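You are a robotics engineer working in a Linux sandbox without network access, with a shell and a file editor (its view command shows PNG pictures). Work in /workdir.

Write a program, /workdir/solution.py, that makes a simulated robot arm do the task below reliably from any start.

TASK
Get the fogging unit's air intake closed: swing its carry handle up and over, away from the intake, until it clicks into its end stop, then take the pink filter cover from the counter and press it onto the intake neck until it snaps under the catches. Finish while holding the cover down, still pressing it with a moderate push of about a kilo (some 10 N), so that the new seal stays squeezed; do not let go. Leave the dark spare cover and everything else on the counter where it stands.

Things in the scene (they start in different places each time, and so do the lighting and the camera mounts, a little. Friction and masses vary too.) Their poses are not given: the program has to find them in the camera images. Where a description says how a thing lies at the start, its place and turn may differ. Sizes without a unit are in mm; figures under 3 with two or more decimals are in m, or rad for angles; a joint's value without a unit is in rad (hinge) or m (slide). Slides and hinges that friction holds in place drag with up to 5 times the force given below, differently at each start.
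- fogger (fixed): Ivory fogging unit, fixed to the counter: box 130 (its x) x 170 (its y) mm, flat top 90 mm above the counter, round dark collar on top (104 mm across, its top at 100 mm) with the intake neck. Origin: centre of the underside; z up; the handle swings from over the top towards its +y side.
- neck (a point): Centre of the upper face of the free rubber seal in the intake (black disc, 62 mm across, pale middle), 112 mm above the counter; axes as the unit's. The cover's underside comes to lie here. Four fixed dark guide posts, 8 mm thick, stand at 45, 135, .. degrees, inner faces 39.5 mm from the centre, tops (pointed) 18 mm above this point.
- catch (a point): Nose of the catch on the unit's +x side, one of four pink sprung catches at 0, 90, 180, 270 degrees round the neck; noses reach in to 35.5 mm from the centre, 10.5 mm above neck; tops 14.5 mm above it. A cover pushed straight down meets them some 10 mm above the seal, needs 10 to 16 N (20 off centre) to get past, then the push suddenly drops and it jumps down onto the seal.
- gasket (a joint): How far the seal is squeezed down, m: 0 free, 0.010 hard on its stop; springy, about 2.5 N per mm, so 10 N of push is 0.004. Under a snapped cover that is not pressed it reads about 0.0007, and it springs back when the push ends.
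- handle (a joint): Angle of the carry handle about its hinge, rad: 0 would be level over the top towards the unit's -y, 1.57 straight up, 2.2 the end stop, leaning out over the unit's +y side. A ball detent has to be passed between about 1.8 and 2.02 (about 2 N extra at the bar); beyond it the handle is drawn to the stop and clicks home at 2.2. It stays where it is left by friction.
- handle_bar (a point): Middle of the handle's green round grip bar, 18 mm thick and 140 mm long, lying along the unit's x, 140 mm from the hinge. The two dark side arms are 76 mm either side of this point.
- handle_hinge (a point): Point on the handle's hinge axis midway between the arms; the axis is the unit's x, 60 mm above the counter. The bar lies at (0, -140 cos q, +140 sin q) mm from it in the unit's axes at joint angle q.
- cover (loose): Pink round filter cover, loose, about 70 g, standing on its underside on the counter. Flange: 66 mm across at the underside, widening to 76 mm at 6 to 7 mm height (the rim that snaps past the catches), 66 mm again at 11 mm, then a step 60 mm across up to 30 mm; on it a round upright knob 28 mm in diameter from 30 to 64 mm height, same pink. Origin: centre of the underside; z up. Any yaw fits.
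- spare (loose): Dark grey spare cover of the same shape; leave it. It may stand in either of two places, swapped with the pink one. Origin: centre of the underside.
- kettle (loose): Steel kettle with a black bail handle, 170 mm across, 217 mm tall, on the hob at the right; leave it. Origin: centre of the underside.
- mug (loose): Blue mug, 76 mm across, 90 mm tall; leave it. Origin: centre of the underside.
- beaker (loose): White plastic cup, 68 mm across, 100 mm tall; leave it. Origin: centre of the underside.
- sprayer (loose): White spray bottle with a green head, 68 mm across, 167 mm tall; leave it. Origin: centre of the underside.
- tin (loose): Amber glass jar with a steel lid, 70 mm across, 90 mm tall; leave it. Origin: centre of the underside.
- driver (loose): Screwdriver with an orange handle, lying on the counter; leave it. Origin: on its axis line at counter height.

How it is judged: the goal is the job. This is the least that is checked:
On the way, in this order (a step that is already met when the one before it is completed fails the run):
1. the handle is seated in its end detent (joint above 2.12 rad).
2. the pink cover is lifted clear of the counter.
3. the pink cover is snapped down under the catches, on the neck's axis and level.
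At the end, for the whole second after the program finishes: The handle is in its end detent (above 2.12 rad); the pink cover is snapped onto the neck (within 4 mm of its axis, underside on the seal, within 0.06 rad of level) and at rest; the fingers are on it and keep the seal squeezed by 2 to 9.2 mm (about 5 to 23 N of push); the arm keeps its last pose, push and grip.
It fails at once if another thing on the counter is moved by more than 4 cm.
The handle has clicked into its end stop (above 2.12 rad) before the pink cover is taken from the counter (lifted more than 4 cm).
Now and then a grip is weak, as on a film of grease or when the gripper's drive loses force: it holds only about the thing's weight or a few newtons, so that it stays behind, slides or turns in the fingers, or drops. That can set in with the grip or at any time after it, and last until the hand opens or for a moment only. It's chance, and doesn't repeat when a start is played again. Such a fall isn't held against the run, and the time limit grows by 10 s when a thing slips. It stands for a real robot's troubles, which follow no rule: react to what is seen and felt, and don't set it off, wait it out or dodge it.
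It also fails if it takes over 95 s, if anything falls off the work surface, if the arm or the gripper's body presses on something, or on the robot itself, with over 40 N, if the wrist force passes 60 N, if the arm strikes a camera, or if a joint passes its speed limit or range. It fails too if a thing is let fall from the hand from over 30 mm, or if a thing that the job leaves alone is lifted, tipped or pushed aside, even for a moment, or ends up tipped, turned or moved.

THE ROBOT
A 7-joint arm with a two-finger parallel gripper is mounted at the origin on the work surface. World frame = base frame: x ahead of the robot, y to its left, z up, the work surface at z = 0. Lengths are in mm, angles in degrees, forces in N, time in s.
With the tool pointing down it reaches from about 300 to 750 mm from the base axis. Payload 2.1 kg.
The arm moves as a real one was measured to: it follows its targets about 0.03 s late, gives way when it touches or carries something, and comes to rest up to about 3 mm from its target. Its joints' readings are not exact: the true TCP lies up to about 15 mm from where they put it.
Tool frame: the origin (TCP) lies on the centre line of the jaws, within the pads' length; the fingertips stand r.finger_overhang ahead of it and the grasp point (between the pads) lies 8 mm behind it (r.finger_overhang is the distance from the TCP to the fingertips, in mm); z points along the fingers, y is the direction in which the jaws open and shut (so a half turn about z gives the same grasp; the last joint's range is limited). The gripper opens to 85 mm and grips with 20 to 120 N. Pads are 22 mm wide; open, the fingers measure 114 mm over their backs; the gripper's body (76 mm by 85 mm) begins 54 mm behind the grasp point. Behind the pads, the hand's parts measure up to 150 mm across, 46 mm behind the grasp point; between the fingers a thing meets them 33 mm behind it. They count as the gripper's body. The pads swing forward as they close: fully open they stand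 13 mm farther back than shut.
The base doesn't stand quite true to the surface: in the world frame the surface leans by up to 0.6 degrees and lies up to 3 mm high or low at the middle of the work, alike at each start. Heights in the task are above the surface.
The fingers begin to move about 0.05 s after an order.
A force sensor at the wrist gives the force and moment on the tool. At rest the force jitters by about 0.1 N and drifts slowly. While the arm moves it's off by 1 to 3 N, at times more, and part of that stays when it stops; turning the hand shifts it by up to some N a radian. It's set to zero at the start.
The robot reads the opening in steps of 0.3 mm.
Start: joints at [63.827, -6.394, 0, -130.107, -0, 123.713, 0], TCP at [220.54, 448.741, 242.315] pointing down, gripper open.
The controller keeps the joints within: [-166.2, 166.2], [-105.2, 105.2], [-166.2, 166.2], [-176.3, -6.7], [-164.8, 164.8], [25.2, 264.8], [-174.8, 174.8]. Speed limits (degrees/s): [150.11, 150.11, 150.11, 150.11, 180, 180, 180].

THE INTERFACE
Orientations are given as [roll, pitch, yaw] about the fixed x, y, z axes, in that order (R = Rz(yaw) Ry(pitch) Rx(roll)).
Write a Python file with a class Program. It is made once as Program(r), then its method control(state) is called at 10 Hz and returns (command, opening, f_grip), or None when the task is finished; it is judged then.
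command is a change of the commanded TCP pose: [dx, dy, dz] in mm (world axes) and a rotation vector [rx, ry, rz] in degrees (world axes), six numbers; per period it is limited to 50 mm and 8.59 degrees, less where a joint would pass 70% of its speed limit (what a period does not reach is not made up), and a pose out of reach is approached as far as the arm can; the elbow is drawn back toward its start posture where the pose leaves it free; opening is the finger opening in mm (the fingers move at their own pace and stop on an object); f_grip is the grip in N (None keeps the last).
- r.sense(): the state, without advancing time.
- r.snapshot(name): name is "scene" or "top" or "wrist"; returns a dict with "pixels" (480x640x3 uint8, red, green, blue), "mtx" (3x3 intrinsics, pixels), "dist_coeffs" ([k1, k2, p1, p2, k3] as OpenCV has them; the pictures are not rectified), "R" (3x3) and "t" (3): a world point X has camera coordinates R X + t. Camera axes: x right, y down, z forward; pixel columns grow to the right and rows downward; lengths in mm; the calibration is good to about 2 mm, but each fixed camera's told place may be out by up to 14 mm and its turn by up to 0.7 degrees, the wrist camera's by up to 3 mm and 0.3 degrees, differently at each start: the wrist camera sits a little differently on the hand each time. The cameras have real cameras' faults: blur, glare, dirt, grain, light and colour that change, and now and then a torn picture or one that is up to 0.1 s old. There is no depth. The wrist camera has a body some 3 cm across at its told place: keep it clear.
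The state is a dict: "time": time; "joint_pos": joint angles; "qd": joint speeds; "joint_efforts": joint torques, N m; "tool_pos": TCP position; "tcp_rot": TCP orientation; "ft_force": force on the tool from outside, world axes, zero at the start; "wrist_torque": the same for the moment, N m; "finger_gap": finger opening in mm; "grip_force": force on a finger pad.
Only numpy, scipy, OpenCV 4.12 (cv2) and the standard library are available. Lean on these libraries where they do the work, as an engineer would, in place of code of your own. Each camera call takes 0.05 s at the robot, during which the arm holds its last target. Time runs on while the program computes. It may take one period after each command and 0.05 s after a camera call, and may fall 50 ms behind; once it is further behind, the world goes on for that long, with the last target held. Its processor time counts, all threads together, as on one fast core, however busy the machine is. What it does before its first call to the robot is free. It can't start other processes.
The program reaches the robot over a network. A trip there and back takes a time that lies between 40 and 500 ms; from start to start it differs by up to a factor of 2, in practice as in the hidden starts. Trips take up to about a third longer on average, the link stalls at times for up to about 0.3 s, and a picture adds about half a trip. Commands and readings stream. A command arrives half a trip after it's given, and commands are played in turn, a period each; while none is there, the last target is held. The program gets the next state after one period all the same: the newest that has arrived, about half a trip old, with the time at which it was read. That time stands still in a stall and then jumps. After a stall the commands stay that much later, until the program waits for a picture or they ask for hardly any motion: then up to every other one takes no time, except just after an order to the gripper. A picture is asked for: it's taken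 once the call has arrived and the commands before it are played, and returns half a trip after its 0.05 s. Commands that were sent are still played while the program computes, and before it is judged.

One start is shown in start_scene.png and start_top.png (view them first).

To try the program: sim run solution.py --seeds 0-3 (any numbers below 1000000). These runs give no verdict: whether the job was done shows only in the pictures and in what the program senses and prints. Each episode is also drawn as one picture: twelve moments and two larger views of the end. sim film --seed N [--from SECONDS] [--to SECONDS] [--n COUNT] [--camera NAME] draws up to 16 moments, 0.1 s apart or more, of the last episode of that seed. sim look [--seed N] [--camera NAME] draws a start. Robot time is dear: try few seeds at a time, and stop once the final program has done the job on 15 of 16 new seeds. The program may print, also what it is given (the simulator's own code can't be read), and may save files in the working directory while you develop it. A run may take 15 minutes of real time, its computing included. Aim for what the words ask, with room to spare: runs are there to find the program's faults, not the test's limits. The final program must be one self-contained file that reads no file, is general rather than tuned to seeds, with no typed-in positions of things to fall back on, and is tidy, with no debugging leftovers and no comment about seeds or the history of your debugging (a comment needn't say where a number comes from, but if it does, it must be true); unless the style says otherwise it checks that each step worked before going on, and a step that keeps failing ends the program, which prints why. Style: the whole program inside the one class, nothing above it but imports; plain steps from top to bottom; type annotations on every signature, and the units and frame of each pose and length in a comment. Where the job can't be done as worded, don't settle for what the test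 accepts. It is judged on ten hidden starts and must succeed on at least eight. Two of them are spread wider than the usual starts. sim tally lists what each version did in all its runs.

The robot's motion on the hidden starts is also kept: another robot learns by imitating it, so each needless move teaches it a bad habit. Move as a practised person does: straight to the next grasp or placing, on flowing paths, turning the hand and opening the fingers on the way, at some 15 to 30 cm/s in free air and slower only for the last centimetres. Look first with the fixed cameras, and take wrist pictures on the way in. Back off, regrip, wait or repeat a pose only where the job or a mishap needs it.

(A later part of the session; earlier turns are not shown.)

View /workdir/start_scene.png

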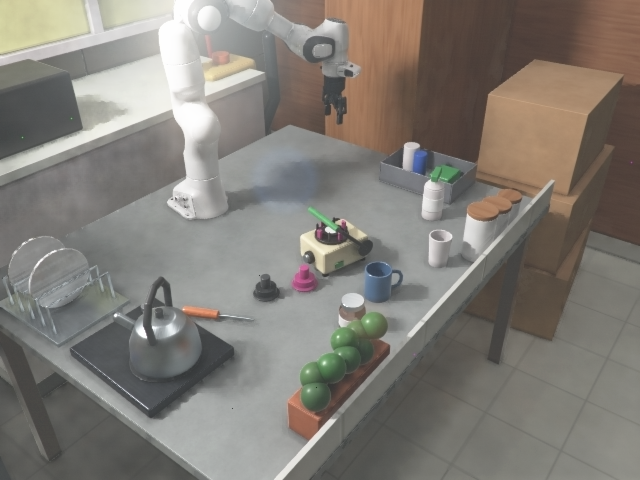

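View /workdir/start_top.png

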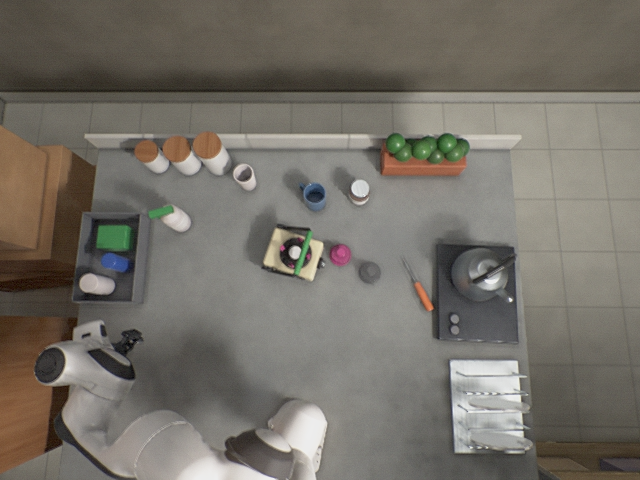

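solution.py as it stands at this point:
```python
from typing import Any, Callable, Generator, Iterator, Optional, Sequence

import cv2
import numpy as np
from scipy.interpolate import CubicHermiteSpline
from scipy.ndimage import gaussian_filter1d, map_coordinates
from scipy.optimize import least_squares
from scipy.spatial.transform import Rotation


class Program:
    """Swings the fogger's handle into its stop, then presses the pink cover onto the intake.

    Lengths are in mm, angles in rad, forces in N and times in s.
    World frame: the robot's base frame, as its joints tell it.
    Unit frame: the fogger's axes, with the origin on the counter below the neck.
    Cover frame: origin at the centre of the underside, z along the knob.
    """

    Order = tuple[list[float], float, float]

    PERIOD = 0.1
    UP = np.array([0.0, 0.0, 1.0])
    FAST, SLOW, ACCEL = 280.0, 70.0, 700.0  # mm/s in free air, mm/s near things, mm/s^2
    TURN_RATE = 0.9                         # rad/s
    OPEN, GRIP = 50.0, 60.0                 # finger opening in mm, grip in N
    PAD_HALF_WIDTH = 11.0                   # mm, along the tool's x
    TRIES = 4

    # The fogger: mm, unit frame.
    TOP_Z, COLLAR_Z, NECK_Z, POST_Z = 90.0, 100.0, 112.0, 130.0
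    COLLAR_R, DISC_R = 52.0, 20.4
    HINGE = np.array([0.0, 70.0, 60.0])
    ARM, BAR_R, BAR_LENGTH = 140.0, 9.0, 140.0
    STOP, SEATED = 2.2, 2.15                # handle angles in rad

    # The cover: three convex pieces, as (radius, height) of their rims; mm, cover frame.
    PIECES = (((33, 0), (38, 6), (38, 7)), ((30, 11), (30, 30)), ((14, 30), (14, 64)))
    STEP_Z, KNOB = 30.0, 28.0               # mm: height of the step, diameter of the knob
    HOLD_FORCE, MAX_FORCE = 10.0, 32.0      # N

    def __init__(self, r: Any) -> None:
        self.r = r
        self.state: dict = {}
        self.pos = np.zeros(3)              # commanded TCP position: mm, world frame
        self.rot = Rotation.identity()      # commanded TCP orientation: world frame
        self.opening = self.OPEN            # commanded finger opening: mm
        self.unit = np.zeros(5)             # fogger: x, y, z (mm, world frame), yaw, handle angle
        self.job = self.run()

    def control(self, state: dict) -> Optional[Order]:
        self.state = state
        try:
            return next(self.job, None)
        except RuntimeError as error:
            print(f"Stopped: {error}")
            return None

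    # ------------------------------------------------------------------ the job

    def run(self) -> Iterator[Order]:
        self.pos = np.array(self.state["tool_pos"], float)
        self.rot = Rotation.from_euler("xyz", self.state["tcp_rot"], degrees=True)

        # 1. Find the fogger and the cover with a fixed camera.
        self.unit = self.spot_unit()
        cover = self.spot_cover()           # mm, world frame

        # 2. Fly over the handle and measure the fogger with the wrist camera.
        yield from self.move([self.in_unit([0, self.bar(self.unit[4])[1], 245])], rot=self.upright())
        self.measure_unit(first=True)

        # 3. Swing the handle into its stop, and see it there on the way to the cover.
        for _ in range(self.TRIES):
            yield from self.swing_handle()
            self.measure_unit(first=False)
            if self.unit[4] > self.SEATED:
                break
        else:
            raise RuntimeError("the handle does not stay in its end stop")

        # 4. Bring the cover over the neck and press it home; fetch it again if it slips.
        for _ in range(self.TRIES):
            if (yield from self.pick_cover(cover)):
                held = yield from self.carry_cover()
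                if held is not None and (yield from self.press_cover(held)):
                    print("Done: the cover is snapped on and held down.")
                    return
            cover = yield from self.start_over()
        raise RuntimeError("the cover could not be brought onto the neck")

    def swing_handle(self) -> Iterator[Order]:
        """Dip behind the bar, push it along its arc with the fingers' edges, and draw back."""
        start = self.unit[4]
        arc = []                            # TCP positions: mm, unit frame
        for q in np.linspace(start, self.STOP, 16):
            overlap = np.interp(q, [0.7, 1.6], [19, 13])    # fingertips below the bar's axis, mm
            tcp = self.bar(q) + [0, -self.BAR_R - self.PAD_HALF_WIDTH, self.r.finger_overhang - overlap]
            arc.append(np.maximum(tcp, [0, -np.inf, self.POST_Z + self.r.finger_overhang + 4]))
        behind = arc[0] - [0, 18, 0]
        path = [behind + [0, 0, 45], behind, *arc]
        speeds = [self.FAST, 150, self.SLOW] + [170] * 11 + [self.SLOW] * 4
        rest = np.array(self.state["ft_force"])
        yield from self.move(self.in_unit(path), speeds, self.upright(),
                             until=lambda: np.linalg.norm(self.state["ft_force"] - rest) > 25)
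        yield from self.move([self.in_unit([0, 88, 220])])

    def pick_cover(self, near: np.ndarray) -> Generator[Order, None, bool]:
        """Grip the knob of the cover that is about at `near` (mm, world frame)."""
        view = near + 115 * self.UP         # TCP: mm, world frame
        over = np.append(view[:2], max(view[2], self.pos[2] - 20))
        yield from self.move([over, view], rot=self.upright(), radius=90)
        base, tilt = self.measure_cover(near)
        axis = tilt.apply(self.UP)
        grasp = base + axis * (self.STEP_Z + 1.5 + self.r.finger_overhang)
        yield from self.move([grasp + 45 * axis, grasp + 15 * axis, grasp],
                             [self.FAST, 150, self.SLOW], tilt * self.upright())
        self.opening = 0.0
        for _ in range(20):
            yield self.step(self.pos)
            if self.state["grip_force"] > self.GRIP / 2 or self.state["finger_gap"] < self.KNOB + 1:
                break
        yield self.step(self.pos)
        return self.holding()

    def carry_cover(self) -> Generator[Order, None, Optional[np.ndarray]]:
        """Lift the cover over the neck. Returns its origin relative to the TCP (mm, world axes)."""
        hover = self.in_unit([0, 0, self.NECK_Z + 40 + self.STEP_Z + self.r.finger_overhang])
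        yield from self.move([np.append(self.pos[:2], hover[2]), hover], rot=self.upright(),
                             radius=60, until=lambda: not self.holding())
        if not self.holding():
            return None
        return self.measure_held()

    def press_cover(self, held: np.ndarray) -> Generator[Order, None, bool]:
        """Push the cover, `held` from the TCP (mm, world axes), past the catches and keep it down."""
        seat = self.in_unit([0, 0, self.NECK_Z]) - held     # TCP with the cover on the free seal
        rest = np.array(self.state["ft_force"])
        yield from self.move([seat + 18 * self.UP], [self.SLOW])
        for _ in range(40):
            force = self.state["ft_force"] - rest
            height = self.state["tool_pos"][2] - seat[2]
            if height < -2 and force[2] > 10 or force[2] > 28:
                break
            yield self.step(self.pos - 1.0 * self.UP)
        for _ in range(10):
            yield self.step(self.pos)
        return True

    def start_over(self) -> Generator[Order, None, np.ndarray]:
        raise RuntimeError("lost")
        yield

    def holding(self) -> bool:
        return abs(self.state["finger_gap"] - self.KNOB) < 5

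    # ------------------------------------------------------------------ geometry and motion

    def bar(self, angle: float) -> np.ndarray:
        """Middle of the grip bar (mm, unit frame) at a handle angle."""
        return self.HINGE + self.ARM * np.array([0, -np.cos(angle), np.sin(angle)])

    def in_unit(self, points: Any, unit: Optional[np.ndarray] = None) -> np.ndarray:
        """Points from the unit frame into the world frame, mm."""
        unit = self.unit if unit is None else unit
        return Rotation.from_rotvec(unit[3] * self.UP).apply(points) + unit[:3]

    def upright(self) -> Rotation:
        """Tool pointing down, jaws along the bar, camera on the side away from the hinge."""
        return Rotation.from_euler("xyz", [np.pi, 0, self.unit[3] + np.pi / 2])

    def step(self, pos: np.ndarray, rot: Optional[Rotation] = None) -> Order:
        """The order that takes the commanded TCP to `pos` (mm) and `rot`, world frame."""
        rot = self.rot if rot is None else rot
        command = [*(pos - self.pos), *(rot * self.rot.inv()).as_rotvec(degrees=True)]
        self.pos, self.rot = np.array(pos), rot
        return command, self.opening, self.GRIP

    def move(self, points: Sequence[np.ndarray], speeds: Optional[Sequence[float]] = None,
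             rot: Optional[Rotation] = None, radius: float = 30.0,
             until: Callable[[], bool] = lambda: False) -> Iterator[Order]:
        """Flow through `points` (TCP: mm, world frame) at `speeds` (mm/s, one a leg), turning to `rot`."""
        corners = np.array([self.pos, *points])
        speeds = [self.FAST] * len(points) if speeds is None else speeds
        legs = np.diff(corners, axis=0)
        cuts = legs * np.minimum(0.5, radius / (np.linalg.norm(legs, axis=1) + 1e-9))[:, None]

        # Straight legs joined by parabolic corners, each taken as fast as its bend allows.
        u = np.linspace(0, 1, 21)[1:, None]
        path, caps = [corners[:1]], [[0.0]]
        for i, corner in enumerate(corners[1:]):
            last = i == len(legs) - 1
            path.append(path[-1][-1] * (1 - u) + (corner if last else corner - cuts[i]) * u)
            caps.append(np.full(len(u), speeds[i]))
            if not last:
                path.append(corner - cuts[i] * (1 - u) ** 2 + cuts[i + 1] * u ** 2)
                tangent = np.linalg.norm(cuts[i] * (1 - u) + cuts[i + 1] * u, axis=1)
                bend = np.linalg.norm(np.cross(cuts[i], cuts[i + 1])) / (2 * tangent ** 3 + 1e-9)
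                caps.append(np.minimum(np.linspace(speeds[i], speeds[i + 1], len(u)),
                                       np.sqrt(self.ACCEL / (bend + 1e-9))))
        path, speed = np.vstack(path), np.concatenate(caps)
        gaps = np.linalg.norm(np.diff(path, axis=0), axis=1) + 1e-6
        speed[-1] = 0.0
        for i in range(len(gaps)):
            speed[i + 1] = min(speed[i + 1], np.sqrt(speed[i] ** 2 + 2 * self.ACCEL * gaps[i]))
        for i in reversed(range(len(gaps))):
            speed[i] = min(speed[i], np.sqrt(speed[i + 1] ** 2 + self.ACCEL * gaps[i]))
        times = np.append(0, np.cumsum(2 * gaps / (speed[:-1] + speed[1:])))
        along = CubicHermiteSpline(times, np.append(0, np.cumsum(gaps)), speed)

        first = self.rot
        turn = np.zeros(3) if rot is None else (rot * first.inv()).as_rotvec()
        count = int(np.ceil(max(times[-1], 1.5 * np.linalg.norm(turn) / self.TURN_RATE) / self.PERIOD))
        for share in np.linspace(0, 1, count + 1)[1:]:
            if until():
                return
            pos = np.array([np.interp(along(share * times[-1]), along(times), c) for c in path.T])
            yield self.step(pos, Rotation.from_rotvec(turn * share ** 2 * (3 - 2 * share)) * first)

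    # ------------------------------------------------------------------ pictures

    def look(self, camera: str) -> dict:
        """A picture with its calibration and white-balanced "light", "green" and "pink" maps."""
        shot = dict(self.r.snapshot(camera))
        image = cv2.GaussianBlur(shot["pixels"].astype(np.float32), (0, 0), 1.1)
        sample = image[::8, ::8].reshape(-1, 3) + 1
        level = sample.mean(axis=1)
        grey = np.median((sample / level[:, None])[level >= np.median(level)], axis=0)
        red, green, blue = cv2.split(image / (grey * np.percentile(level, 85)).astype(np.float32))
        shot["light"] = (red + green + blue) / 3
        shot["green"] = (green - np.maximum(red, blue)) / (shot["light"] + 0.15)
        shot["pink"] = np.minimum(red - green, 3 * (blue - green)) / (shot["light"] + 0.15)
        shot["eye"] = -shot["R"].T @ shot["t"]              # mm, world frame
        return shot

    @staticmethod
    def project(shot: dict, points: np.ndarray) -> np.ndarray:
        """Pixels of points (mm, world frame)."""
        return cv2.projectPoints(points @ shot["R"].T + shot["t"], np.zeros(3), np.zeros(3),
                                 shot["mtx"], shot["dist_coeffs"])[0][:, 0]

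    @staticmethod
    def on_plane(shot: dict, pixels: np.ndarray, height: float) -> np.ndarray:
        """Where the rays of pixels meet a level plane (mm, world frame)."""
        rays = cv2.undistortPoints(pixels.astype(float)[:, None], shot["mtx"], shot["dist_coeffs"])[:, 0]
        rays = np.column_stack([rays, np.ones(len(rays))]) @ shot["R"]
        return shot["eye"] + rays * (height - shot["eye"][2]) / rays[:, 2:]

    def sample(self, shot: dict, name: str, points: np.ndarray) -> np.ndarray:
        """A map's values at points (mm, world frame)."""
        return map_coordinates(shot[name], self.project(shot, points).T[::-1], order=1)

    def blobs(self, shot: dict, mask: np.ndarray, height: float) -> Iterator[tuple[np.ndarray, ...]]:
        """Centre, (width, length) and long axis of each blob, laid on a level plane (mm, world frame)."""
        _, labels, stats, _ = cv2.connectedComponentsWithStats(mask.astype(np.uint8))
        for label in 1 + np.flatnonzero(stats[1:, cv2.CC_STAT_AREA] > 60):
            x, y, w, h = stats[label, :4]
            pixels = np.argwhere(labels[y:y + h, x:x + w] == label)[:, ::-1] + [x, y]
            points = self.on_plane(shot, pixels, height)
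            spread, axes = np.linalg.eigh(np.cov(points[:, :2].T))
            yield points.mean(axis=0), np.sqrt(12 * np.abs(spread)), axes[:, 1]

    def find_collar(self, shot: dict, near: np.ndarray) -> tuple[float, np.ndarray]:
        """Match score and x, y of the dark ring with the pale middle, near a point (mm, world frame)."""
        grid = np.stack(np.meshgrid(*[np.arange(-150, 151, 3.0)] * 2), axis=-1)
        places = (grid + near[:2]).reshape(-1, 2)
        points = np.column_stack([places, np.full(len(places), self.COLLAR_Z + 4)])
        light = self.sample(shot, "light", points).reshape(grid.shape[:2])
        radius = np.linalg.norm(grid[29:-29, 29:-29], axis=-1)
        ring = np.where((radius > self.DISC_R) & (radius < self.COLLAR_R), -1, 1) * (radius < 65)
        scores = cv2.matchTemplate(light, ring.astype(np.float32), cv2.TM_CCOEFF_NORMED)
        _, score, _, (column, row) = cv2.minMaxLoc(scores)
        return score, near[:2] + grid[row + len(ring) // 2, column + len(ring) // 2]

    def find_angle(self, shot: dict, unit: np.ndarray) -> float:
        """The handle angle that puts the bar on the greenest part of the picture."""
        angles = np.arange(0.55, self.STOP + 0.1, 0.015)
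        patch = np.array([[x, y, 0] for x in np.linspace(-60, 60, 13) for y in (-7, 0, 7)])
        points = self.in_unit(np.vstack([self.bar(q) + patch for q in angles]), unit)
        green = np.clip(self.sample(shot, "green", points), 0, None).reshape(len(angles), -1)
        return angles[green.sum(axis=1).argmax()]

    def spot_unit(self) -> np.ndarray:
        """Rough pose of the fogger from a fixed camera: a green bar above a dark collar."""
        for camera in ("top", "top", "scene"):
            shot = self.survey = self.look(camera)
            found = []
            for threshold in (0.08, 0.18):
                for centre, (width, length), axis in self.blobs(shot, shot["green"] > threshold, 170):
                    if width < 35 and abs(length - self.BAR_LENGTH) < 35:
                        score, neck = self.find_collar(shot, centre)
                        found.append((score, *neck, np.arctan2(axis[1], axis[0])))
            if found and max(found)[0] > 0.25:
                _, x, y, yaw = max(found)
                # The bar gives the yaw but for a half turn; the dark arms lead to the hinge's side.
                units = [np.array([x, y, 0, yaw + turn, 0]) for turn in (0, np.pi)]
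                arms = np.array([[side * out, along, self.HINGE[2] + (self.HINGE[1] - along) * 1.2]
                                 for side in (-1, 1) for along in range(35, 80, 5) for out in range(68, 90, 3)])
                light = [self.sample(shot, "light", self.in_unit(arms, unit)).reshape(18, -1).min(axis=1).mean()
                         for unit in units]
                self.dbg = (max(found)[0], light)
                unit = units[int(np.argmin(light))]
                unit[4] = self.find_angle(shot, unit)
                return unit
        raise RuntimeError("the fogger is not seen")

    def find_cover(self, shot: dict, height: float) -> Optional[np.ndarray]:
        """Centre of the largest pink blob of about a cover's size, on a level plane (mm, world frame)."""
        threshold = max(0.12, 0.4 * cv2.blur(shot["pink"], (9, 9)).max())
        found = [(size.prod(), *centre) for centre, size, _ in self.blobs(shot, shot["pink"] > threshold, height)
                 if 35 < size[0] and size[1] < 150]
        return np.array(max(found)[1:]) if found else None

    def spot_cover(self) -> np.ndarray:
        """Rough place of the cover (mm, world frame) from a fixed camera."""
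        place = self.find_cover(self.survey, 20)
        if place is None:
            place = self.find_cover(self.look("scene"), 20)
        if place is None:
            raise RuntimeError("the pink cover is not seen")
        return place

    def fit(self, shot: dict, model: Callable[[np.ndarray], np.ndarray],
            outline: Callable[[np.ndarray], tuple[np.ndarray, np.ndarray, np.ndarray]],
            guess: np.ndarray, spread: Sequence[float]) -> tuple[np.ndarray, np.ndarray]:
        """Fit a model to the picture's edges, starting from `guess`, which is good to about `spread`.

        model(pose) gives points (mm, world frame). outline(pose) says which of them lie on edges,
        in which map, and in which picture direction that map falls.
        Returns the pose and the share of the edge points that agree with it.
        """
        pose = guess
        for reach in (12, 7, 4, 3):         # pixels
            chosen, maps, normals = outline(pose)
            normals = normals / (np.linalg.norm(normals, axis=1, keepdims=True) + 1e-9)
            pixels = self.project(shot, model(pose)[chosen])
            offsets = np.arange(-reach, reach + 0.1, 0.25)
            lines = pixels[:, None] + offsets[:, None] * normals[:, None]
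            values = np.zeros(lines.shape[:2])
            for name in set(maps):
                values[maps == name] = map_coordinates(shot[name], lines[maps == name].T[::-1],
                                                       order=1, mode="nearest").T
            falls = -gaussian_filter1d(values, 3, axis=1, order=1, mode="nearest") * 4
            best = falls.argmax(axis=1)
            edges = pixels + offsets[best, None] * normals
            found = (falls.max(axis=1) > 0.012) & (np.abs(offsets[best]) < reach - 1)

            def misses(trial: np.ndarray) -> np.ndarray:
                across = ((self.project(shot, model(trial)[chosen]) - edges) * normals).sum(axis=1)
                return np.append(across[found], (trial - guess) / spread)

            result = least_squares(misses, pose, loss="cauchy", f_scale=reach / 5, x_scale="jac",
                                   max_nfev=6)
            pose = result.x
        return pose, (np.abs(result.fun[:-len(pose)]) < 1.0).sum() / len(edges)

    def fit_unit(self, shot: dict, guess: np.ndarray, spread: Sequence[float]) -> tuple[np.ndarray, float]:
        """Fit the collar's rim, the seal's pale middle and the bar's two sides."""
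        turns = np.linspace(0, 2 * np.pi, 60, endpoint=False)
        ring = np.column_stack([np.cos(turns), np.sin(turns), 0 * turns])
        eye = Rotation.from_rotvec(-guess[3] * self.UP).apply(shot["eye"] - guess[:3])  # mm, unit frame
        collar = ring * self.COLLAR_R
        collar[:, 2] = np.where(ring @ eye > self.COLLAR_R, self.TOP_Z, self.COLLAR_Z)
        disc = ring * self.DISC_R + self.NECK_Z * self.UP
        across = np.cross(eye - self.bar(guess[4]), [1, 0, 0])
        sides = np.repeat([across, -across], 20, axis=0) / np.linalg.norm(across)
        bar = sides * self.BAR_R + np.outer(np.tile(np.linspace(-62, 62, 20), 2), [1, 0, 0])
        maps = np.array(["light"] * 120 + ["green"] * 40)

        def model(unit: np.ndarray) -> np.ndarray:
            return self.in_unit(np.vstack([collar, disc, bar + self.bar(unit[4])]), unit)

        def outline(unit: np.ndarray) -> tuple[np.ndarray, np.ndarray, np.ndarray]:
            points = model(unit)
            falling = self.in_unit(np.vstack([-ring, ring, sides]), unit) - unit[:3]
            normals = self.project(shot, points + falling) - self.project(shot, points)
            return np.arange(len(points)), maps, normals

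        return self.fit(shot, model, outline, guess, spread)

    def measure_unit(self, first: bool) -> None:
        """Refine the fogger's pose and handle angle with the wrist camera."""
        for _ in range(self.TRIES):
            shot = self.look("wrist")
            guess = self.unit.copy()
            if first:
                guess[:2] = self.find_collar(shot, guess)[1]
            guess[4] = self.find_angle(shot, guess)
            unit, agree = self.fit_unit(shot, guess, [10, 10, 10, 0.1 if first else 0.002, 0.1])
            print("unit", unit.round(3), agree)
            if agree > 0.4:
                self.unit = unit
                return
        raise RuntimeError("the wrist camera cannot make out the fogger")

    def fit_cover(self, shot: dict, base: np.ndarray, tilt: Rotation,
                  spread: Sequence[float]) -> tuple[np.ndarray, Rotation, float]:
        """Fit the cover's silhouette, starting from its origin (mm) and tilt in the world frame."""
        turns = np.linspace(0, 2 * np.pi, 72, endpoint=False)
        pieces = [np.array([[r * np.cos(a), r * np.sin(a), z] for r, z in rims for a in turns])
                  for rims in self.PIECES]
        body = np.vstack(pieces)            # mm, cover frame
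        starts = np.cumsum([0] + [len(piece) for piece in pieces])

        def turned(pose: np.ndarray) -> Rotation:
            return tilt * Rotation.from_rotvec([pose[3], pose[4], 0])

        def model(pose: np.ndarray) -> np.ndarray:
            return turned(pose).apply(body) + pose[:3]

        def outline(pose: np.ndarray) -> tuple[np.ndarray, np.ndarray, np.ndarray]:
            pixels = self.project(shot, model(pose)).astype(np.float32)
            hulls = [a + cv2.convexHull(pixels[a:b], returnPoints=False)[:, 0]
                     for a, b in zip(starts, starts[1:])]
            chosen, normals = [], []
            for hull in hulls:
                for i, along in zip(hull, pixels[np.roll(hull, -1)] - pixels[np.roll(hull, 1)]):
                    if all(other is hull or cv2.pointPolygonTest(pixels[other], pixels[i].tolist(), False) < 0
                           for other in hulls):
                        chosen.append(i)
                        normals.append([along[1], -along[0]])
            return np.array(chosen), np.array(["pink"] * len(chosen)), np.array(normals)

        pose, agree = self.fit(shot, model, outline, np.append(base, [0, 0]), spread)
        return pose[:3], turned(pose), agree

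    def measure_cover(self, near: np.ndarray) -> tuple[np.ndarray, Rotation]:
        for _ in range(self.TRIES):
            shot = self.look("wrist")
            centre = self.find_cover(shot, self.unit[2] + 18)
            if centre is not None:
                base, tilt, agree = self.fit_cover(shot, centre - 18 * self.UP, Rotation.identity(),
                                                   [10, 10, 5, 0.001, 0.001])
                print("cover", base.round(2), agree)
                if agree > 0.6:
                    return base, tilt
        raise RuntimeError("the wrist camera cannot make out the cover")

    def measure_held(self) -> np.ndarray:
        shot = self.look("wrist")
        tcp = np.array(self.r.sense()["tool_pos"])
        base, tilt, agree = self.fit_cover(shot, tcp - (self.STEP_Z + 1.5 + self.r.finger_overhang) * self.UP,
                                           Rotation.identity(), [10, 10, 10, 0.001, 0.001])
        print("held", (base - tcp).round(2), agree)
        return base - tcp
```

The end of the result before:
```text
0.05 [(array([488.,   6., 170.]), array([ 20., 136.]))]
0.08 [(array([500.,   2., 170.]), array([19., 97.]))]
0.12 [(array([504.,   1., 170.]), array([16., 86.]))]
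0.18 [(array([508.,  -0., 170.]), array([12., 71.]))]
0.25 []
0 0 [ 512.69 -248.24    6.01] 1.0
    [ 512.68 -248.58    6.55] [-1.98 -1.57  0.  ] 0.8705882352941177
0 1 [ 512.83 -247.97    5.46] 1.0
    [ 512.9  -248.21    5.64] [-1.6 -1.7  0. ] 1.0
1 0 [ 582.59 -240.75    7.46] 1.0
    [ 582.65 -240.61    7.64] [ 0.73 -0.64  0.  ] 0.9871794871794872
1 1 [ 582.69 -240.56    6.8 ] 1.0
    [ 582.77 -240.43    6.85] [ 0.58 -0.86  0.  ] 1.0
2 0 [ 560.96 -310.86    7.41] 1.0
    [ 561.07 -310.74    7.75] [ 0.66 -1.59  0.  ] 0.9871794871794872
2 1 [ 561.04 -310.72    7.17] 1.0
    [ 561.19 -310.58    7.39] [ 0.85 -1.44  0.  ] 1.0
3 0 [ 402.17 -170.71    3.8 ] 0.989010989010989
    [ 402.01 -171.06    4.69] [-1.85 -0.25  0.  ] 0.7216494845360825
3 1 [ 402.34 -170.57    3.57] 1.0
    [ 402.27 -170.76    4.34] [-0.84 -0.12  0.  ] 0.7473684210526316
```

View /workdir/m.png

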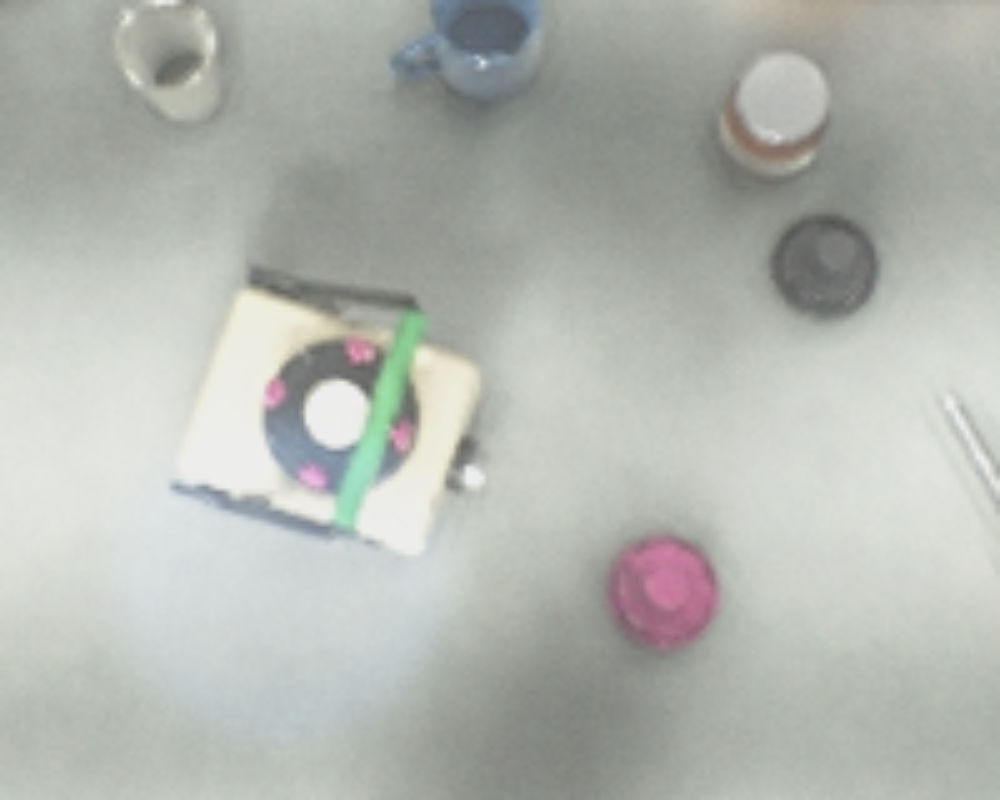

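```bash
cd /workdir; python3 - <<'E'
s=open('solution.py').read()
s=s.replace("for threshold in (0.08, 0.18):","for threshold in (0.05, 0.1, 0.2):").replace("if width < 35 and abs(length - self.BAR_LENGTH) < 35:","if width < 35 and 0.5 < length / self.BAR_LENGTH < 1.3:")
s=s.replace("(green - np.maximum(red, blue)) /","np.minimum(green - red, 2 * (green - blue)) /")
open('solution.py','w').write(s)
E
cat > wrap.txt <<'E'


import pickle, os, time as _t
_P = Program
class _R:
    def __init__(s, r, shots): s.r=r; s.finger_overhang=r.finger_overhang; s.shots=shots
    def sense(s): return s.r.sense()
    def snapshot(s, c):
        d=s.r.snapshot(c); s.shots.append(dict(d,cam=c,st=s.r.sense())); return d
class Program(_P):
    def __init__(s, r):
        s.shots=[]; s.log=[]; super().__init__(_R(r,s.shots))
    def control(s, st):
        o=super().control(st)
        g=s.job
        while getattr(g,'gi_yieldfrom',None) is not None and g.gi_yieldfrom.gi_code.co_name!='move': g=g.gi_yieldfrom
        s.log.append((dict(st),s.pos.copy(),g.gi_code.co_name))
        if o is None:
            s.r.snapshot('wrist')
            n='logs/%d.pkl'%(int(_t.time()*1000)%10**8); print(n)
            pickle.dump(dict(log=s.log,shots=s.shots,unit=s.unit),open(n,'wb'))
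        return o
E
mkdir -p logs
cat > dev.sh <<'E'
cat solution.py wrap.txt > dev.py; sim run dev.py --seeds $1
E
cat > show.py <<'E'
import pickle,sys,numpy as np,cv2,glob,os
np.set_printoptions(suppress=True,precision=1,linewidth=200,floatmode='fixed')
f=sys.argv[1] if len(sys.argv)>1 and sys.argv[1]!='-' else max(glob.glob('logs/*'),key=os.path.getmtime)
d=pickle.load(open(f,'rb'))
for st,p,n in d['log']:
    if len(sys.argv)<3 or any(a in n for a in sys.argv[2:]): print('%.2f'%st['time'],n[:6],p,st['tool_pos'],st['ft_force'],'%.1f %.0f'%(st['finger_gap'],st['grip_force']))
im=[np.clip(s['pixels']*(220/np.percentile(s['pixels'],97)),0,255).astype(np.uint8) for s in d['shots']][:12]
while len(im)%3: im.append(im[0]*0)
cv2.imwrite('m.png',np.vstack([np.hstack(im[i:i+3]) for i in range(0,len(im),3)])[...,::-1])
E
sh dev.sh 2-2; python3 show.py
```

View /workdir/m.png

```text
seed 2: ran (18.68 s)
  peaks (forces smoothed over 0.04 s; joint_speed as a share of its limit): {'wrist_N': 11.37, 'joint_speed': 0.24}
  printed:
    unit [ 5.47824e+02  3.04860e+01 -5.30000e-01  6.09100e+00  7.32000e-01] 0.625
    unit [547.529  27.35    3.763   6.091   2.311] 0.71875
    cover [ 512.61 -248.23    5.88] 1.0
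    held [ -0.21   0.09 -43.6 ] 0.6601941747572816
    Done: the cover is snapped on and held down.
    logs/20267885.pkl
seed 2 drawn, picture: /workdir/pics/film_6_2.png
1 run
0.00 run [222.3 445.2 241.7] [220.3 448.0 241.7] [0.0 0.0 0.0] 85.4 0
0.32 run [228.4 436.7 241.7] [220.3 448.0 241.7] [-0.3  0.1 -0.2] 85.4 0
0.42 run [238.7 422.6 241.8] [222.5 446.4 241.5] [-1.1  1.0 -0.3] 74.2 0
0.53 run [252.9 402.8 242.0] [229.3 437.9 241.0] [-0.9  1.2 -0.3] 60.2 0
0.62 run [269.3 380.2 242.2] [239.9 423.8 241.4] [-0.5  1.0 -0.4] 50.1 0
0.72 run [285.7 357.6 242.3] [254.8 403.1 242.5] [-0.9  0.5  0.4] 50.1 0
0.82 run [302.1 335.0 242.5] [270.1 381.7 242.6] [-0.1  0.2  1.0] 50.1 0
0.93 run [318.4 312.4 242.7] [288.8 355.9 242.6] [ 0.0 -0.4  0.3] 50.1 0
1.02 run [334.8 289.7 242.8] [304.7 333.6 242.8] [0.0 0.1 0.6] 50.1 0
1.12 run [351.2 267.1 243.0] [320.7 311.5 242.9] [-0.2  0.2  0.3] 50.1 0
1.23 run [367.6 244.5 243.2] [337.3 288.6 242.9] [-0.7 -0.6  0.3] 50.1 0
1.32 run [384.0 221.9 243.3] [353.8 265.7 243.1] [-0.4 -0.5 -0.7] 50.1 0
1.42 run [400.3 199.2 243.5] [368.5 245.0 243.0] [ 0.6 -0.5 -1.6] 50.1 0
1.52 run [416.7 176.6 243.7] [385.1 220.1 243.1] [ 0.4  0.3 -1.4] 50.1 0
1.62 run [433.1 154.0 243.8] [401.0 197.2 244.2] [-0.0 -0.3 -0.5] 50.1 0
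1.73 run [449.5 131.4 244.0] [417.4 174.5 244.3] [ 0.0 -0.5 -0.6] 50.1 0
1.82 run [465.8 108.7 244.2] [432.5 153.9 243.9] [ 0.3  0.8 -0.9] 50.1 0
1.93 run [482.2  86.1 244.3] [450.5 128.8 244.1] [-1.0 -0.1  0.1] 50.1 0
2.02 run [497.5  65.0 244.5] [465.4 107.9 244.4] [-0.9  0.8 -0.1] 50.1 0
2.12 run [510.8  46.6 244.6] [483.1  83.5 244.5] [-0.1  0.3 -0.2] 50.1 0
2.21 run [522.0  31.1 244.7] [496.1  65.5 244.3] [ 0.3  0.7 -0.4] 50.1 0
2.32 run [531.2  18.4 244.8] [510.9  45.3 244.4] [ 0.6 -0.3 -0.2] 50.1 0
2.42 run [538.4   8.5 244.9] [522.9  29.1 244.6] [-0.2  0.4  0.2] 50.1 0
2.52 run [543.5   1.5 245.0] [531.9  16.7 244.7] [ 0.2 -0.3  0.3] 50.1 0
2.62 run [546.5  -2.7 245.0] [538.5   7.4 244.7] [ 0.3 -0.3  0.1] 50.1 0
2.72 run [547.6  -4.2 245.0] [543.8   0.4 244.8] [ 0.3 -0.3 -0.2] 50.1 0
2.82 swing_ [546.9  -5.9 242.3] [546.9  -3.4 244.9] [-0.1 -0.6 -0.2] 50.1 0
3.08 swing_ [544.9 -11.3 234.2] [548.1  -4.2 244.9] [0.1 0.1 0.0] 50.1 0
3.17 swing_ [541.6 -20.2 220.7] [547.0  -5.6 243.2] [0.5 0.6 1.2] 50.1 0
3.27 swing_ [537.5 -31.2 202.7] [544.5 -11.8 235.3] [0.4 0.8 0.8] 50.1 0
3.38 swing_ [534.9 -38.0 185.1] [540.8 -22.1 220.3] [-0.1 -0.0  1.5] 50.1 0
3.47 swing_ [534.1 -40.3 169.4] [536.7 -32.7 202.6] [-1.0 -0.5  0.4] 50.1 0
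3.57 swing_ [534.2 -39.6 156.9] [533.6 -40.6 183.8] [-0.4 -0.7 -0.3] 50.1 0
3.67 swing_ [534.8 -36.7 148.2] [533.1 -41.7 168.4] [-0.3 -1.4 -0.1] 50.1 0
3.77 swing_ [535.8 -31.2 145.3] [533.9 -39.3 156.1] [-0.4  0.4 -0.4] 50.1 0
3.88 swing_ [537.5 -22.8 146.9] [534.9 -36.0 146.9] [-0.1 -0.3 -0.5] 50.1 0
3.98 swing_ [539.0 -15.0 153.6] [536.0 -30.7 144.2] [ 0.0 -0.5 -1.0] 50.1 0
4.07 swing_ [541.1  -3.9 163.9] [537.0 -26.6 146.2] [-1.4 -4.5 -2.9] 50.1 2
4.17 swing_ [543.7   9.1 173.7] [538.3 -20.2 152.7] [-5.1 -8.8  1.3] 50.1 4
4.28 swing_ [546.4  23.2 181.9] [540.6  -8.0 164.2] [-3.0 -6.1  1.9] 50.1 3
4.37 swing_ [549.3  38.0 188.5] [543.3   5.7 174.4] [-3.2 -5.3  1.9] 50.1 3
4.47 swing_ [552.3  53.5 193.3] [546.3  21.1 183.2] [-3.0 -4.9  3.2] 50.1 3
4.57 swing_ [555.4  69.5 196.2] [549.0  34.7 189.2] [-0.7 -4.3  0.6] 50.1 2
4.67 swing_ [558.5  85.6 197.1] [552.1  51.1 194.3] [ 0.1 -4.0  1.3] 50.1 2
4.78 swing_ [561.4 100.1 195.7] [555.6  68.7 197.3] [ 0.8 -4.0  0.7] 50.1 2
4.88 swing_ [563.5 111.1 193.6] [558.8  84.6 198.1] [ 0.5 -3.9  1.5] 50.1 2
4.97 swing_ [565.0 118.9 191.4] [561.7  99.6 197.0] [-0.2 -3.1  1.6] 50.1 2
5.08 swing_ [566.2 125.2 189.3] [564.0 110.6 195.1] [-0.4 -3.7  4.0] 50.1 2
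5.17 swing_ [567.5 131.5 186.9] [565.2 116.9 193.2] [-0.5 -4.2  3.6] 50.1 2
5.27 swing_ [568.6 137.6 184.2] [566.1 122.1 191.5] [ 0.1 -4.0  3.4] 50.1 2
5.38 swing_ [569.8 143.6 181.2] [567.5 129.3 189.0] [-0.1 -2.9  2.8] 50.1 2
5.47 swing_ [570.9 149.4 177.9] [568.5 135.6 185.9] [ 0.1 -3.1  2.3] 50.1 1
5.57 swing_ [572.0 155.0 174.3] [569.5 141.8 182.4] [-0.2 -2.1  2.2] 50.1 1
5.67 swing_ [572.8 159.1 171.6] [570.7 147.8 179.1] [ 0.3 -2.3  1.5] 50.1 1
5.77 swing_ [573.1 160.4 170.7] [571.8 153.7 175.6] [ 0.4 -2.2  2.0] 50.1 1
5.88 swing_ [572.7 158.4 172.9] [572.6 155.8 173.0] [-1.6 -6.0  5.3] 50.1 3
5.97 swing_ [571.5 152.3 179.8] [572.6 155.8 172.8] [-2.8 -5.8  4.9] 50.1 3
6.08 swing_ [569.6 142.4 190.9] [572.7 155.6 173.1] [-1.8 -1.8 -0.5] 50.1 1
6.17 swing_ [567.8 133.2 201.2] [573.8 153.7 177.1] [ 0.5  1.7 -1.4] 50.1 0
6.27 swing_ [566.4 126.1 209.2] [572.8 145.7 188.1] [ 0.3 -0.2 -0.8] 50.1 0
6.37 swing_ [565.4 121.0 214.9] [570.2 133.0 202.8] [0.0 0.1 0.9] 50.1 0
6.47 swing_ [564.8 117.9 218.3] [567.9 125.3 211.8] [-0.1 -0.4  0.9] 50.1 0
6.58 swing_ [564.6 116.9 219.5] [566.8 122.0 215.2] [ 0.2  0.1 -0.4] 50.1 0
6.67 pick_c [564.2 113.5 219.3] [566.6 119.2 217.7] [ 0.0 -0.2 -0.4] 50.1 0
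6.92 pick_c [562.9 103.4 218.7] [565.7 117.3 219.5] [0.2 0.3 0.2] 50.1 0
7.03 pick_c [560.7  86.7 217.8] [565.2 115.0 218.7] [ 0.3  1.5 -0.1] 50.1 0
7.12 pick_c [557.6  63.2 216.5] [564.3 105.4 218.2] [1.0 2.0 0.2] 50.1 0
7.22 pick_c [554.0  36.0 215.0] [562.3  86.6 217.7] [0.4 1.2 0.1] 50.1 0
7.32 pick_c [550.5   8.7 213.5] [559.4  63.8 216.7] [-0.9  0.5 -0.1] 50.1 0
7.42 pick_c [546.9 -18.6 212.0] [555.3  33.4 215.0] [-0.3 -0.9 -0.4] 50.1 0
7.53 pick_c [543.4 -45.8 210.5] [551.5   5.4 213.4] [0.7 0.3 0.7] 50.1 0
7.62 pick_c [539.8 -73.1 209.0] [547.8 -21.5 211.9] [ 0.3 -0.0  0.3] 50.1 0
7.72 pick_c [ 536.2 -100.4  207.4] [544.2 -48.5 210.3] [-0.2 -0.2 -1.0] 50.1 0
7.82 pick_c [ 532.7 -127.7  205.9] [540.6 -73.9 209.0] [-0.5  0.1  0.5] 50.1 0
7.92 pick_c [ 529.1 -155.0  204.4] [ 535.7 -103.7  208.2] [-0.3 -0.1  0.8] 50.1 0
8.03 pick_c [ 525.7 -180.9  202.2] [ 531.1 -130.6  206.8] [-0.5  0.4  0.5] 50.1 0
8.12 pick_c [ 522.8 -203.3  198.4] [ 527.4 -157.6  204.7] [0.2 0.3 1.1] 50.1 0
8.22 pick_c [ 520.3 -221.9  192.8] [ 524.2 -183.7  202.4] [-0.3 -0.9  0.4] 50.1 0
8.32 pick_c [ 518.5 -235.8  184.8] [ 521.1 -206.2  198.9] [-0.1 -0.6  0.5] 50.1 0
8.43 pick_c [ 517.6 -243.2  174.5] [ 518.7 -223.9  193.2] [ 0.5 -1.1  0.5] 50.1 0
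8.53 pick_c [ 517.4 -244.6  162.1] [ 517.0 -237.1  184.9] [ 0.4 -1.1  0.5] 50.1 0
8.61 pick_c [ 517.4 -244.6  150.2] [ 516.1 -244.1  176.2] [-0.1 -1.2 -0.1] 50.1 0
8.72 pick_c [ 517.4 -244.6  141.8] [ 516.8 -245.7  162.2] [ 1.1 -0.6 -0.5] 50.1 0
8.82 pick_c [ 517.4 -244.6  136.7] [ 517.5 -243.6  149.6] [ 0.1  0.3 -0.4] 50.1 0
8.93 pick_c [ 517.4 -244.6  135.0] [ 517.4 -243.7  140.3] [ 0.0  0.3 -1.0] 50.1 0
9.02 pick_c [ 517.0 -244.8  131.8] [ 517.3 -244.7  136.3] [-0.3 -0.3 -0.3] 50.1 0
9.28 pick_c [ 515.9 -245.7  122.1] [ 517.7 -244.2  135.2] [ 0.3 -0.3  0.2] 50.1 0
9.38 pick_c [ 514.1 -247.1  106.0] [ 517.2 -244.1  133.1] [0.2 0.2 1.8] 50.1 0
9.47 pick_c [ 512.8 -248.1   88.4] [ 515.5 -245.0  124.8] [0.6 0.4 1.6] 50.1 0
9.57 pick_c [ 512.6 -248.2   74.0] [ 513.2 -246.7  107.2] [ 0.7 -0.3  0.4] 50.1 0
9.62 pick_c [ 512.6 -248.2   62.8] [ 512.2 -247.4   96.8] [-0.4 -0.4 -0.3] 50.1 0
9.78 pick_c [ 512.6 -248.2   54.9] [ 512.0 -248.3   70.7] [-0.2 -0.4 -2.0] 50.1 0
9.88 pick_c [ 512.6 -248.2   50.0] [ 512.6 -247.8   65.0] [0.1 0.2 0.1] 50.1 0
9.97 pick_c [ 512.6 -248.2   48.4] [ 512.5 -247.6   59.4] [ 0.1 -0.4  1.3] 50.1 0
10.07 pick_c [ 512.6 -248.2   48.4] [ 512.1 -248.0   51.2] [-0.0 -0.2 -0.0] 50.1 0
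10.18 pick_c [ 512.6 -248.2   48.4] [ 512.4 -247.9   46.9] [ 0.1  0.0 -0.8] 50.1 0
10.28 pick_c [ 512.6 -248.2   48.4] [ 513.4 -247.8   47.8] [ 0.2 -0.1 -0.2] 42.8 0
10.38 pick_c [ 512.6 -248.2   48.4] [ 513.9 -248.0   48.6] [-0.3 -0.1  2.2] 28.0 2
10.47 carry_ [ 512.6 -248.2   51.8] [ 513.7 -248.0   49.0] [-0.3 -0.0 -0.5] 26.6 59
10.57 carry_ [ 512.6 -248.2   62.0] [ 513.6 -248.0   48.9] [-0.2 -0.0  1.6] 26.6 59
10.68 carry_ [ 512.6 -248.2   79.1] [ 513.7 -248.0   49.4] [ 0.4  0.3 -1.6] 26.6 59
10.76 carry_ [ 512.6 -248.2  103.0] [ 514.1 -248.2   53.8] [ 0.2  0.2 -2.7] 26.6 59
10.87 carry_ [ 512.6 -248.2  129.6] [ 514.9 -248.4   70.5] [ 0.2 -0.5 -1.9] 26.6 59
10.97 carry_ [ 512.8 -247.0  152.8] [ 515.1 -248.3   97.0] [ 0.3  0.3 -0.9] 26.6 59
11.07 carry_ [ 513.5 -240.9  171.6] [ 514.9 -248.2  122.6] [-0.4 -0.3  0.0] 26.6 59
11.18 carry_ [ 514.9 -230.0  184.8] [ 514.5 -247.3  150.7] [-0.1 -0.2  0.1] 26.6 59
11.28 carry_ [ 517.0 -213.8  193.3] [ 514.6 -243.1  170.1] [-0.2 -0.4  0.6] 26.6 59
11.37 carry_ [ 519.9 -190.8  196.7] [ 515.8 -234.2  182.5] [-0.7 -1.4 -0.7] 26.6 59
11.47 carry_ [ 523.4 -163.4  196.8] [ 518.8 -217.4  192.7] [ 0.1 -1.0  0.1] 26.6 59
11.57 carry_ [ 526.8 -135.9  196.8] [ 521.7 -195.6  197.3] [ 0.5 -1.3 -0.2] 26.6 59
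11.68 carry_ [ 530.3 -108.5  196.8] [ 524.2 -167.5  197.3] [-0.8 -0.7 -1.1] 26.6 59
11.78 carry_ [533.8 -81.1 196.8] [ 527.9 -138.0  196.1] [ 0.4  0.3 -0.5] 26.6 59
11.87 carry_ [537.0 -55.7 196.8] [ 531.1 -113.1  196.0] [ 0.6 -0.9 -0.5] 26.6 59
11.97 carry_ [539.8 -33.7 196.8] [534.4 -84.4 196.5] [ 0.4 -0.0  0.0] 26.6 59
12.07 carry_ [542.2 -15.0 196.8] [537.6 -57.8 196.6] [ 0.7  0.5 -1.0] 26.6 59
12.18 carry_ [544.1   0.2 196.8] [539.7 -34.2 196.7] [ 0.6  0.9 -1.2] 26.6 59
12.28 carry_ [545.6  12.1 196.8] [541.0 -15.7 196.9] [ 0.4 -0.4 -0.4] 26.6 59
12.38 carry_ [546.7  20.6 196.8] [543.1  -0.7 197.1] [-0.2  0.2 -0.7] 26.6 59
12.47 carry_ [547.3  25.7 196.8] [545.1  10.9 196.7] [ 0.1 -0.4 -0.7] 26.6 59
12.57 carry_ [547.5  27.4 196.8] [546.6  20.9 196.3] [ 0.3  0.5 -1.1] 26.6 59
12.68 press_ [547.6  27.3 194.2] [547.3  26.2 196.5] [-0.0  0.1 -0.4] 26.6 59
12.94 press_ [547.6  27.3 188.3] [547.6  28.0 196.5] [ 0.0 -0.3 -0.4] 26.6 59
13.05 press_ [547.7  27.3 182.5] [547.2  27.8 194.7] [0.2 0.1 0.1] 26.6 59
13.15 press_ [547.7  27.3 178.6] [547.4  28.0 189.1] [ 0.5 -0.1  0.2] 26.6 59
13.25 press_ [547.7  27.3 177.4] [547.6  28.0 181.5] [ 0.1  0.6 -0.8] 26.6 59
13.35 press_ [547.7  27.3 176.4] [547.8  27.8 177.0] [ 0.2 -0.2 -1.8] 26.6 59
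13.45 press_ [547.7  27.3 175.4] [548.1  27.8 176.7] [ 0.0 -0.3 -0.4] 26.6 59
13.54 press_ [547.7  27.3 174.4] [548.0  27.9 176.6] [-0.2 -0.1 -0.5] 26.6 59
13.65 press_ [547.7  27.3 173.4] [547.8  27.8 176.1] [ 0.3 -0.0 -0.4] 26.6 59
13.75 press_ [547.7  27.3 172.4] [547.7  27.7 174.9] [ 0.2 -0.1 -0.8] 26.6 59
13.84 press_ [547.7  27.3 171.4] [547.8  27.7 173.7] [ 0.4 -0.3 -0.8] 26.6 59
13.95 press_ [547.7  27.3 170.4] [547.8  27.7 172.7] [ 0.2  0.0 -0.6] 26.6 59
14.05 press_ [547.7  27.3 169.4] [547.8  27.6 171.8] [ 0.2  0.1 -0.6] 26.6 59
14.14 press_ [547.7  27.3 168.4] [547.8  27.6 170.9] [ 0.3  0.1 -0.3] 26.6 59
14.25 press_ [547.7  27.3 167.4] [547.5  27.6 170.0] [-0.7  0.2  0.5] 26.6 59
14.35 press_ [547.7  27.3 166.4] [547.3  27.6 169.7] [-1.3  0.1  1.7] 26.6 59
14.45 press_ [547.7  27.3 165.4] [547.1  27.4 169.3] [-1.7 -0.1  2.9] 26.6 59
14.53 press_ [547.7  27.3 164.4] [547.1  27.2 168.8] [-2.4 -0.1  4.4] 26.6 59
14.65 press_ [547.7  27.3 163.4] [547.1  27.2 168.6] [-2.2 -0.0  5.6] 26.6 59
14.75 press_ [547.7  27.3 162.4] [547.1  27.3 168.2] [-2.3 -0.0  6.4] 26.6 60
14.85 press_ [547.7  27.3 161.4] [547.3  27.4 167.5] [-2.3  0.1  6.9] 26.6 60
14.94 press_ [547.7  27.3 160.4] [547.4  27.3 166.7] [-2.2 -0.1  6.3] 26.6 60
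15.05 press_ [547.7  27.3 159.4] [547.3  27.5 164.8] [0.9 1.4 1.3] 26.6 60
15.15 press_ [547.7  27.3 158.4] [547.6  27.6 160.2] [-0.5  0.4  0.5] 26.6 60
15.25 press_ [547.7  27.3 157.4] [548.1  27.4 159.4] [-1.1  0.2  2.5] 26.6 60
15.34 press_ [547.7  27.3 156.4] [548.3  27.4 159.7] [0.1 0.2 1.6] 26.6 60
15.45 press_ [547.7  27.3 155.4] [548.3  27.4 159.5] [-0.1  0.2  2.6] 26.6 60
15.54 press_ [547.7  27.3 154.4] [548.3  27.4 158.9] [-0.7  0.3  3.7] 26.6 60
15.65 press_ [547.7  27.3 153.4] [548.3  27.4 158.4] [-0.9  0.4  4.8] 26.6 60
15.74 press_ [547.7  27.3 152.4] [548.3  27.4 158.0] [-1.1  0.3  5.7] 26.6 60
15.85 press_ [547.7  27.3 151.4] [548.3  27.4 157.4] [-1.6  0.4  7.0] 26.6 60
15.95 press_ [547.7  27.3 150.4] [548.3  27.4 157.0] [-1.6  0.3  8.1] 26.6 60
16.04 press_ [547.7  27.3 149.4] [548.3  27.4 156.6] [-2.0  0.2  9.2] 26.6 60
16.15 press_ [547.7  27.3 149.4] [548.3  27.4 156.0] [-2.3  0.2 10.1] 26.6 61
16.25 press_ [547.7  27.3 149.4] [548.3  27.4 155.6] [-2.3  0.1 11.0] 26.6 61
16.35 press_ [547.7  27.3 149.4] [548.3  27.4 155.5] [-2.1  0.1 11.2] 26.6 61
16.45 press_ [547.7  27.3 149.4] [548.3  27.4 155.5] [-2.3  0.1 11.2] 26.6 61
16.55 press_ [547.7  27.3 149.4] [548.3  27.4 155.5] [-2.1  0.1 11.2] 26.6 61
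16.64 press_ [547.7  27.3 149.4] [548.3  27.4 155.5] [-2.2  0.1 11.2] 26.6 61
16.75 press_ [547.7  27.3 149.4] [548.3  27.4 155.5] [-2.3  0.1 11.2] 26.6 61
16.79 press_ [547.7  27.3 149.4] [548.3  27.4 155.5] [-2.2  0.0 11.2] 26.6 61
16.95 press_ [547.7  27.3 149.4] [548.3  27.4 155.5] [-2.3 -0.0 11.2] 26.6 61
17.05 press_ [547.7  27.3 149.4] [548.3  27.4 155.5] [-2.3  0.0 11.2] 26.6 61
17.15 run [547.7  27.3 149.4] [548.3  27.4 155.5] [-2.3  0.1 11.2] 26.6 61
```

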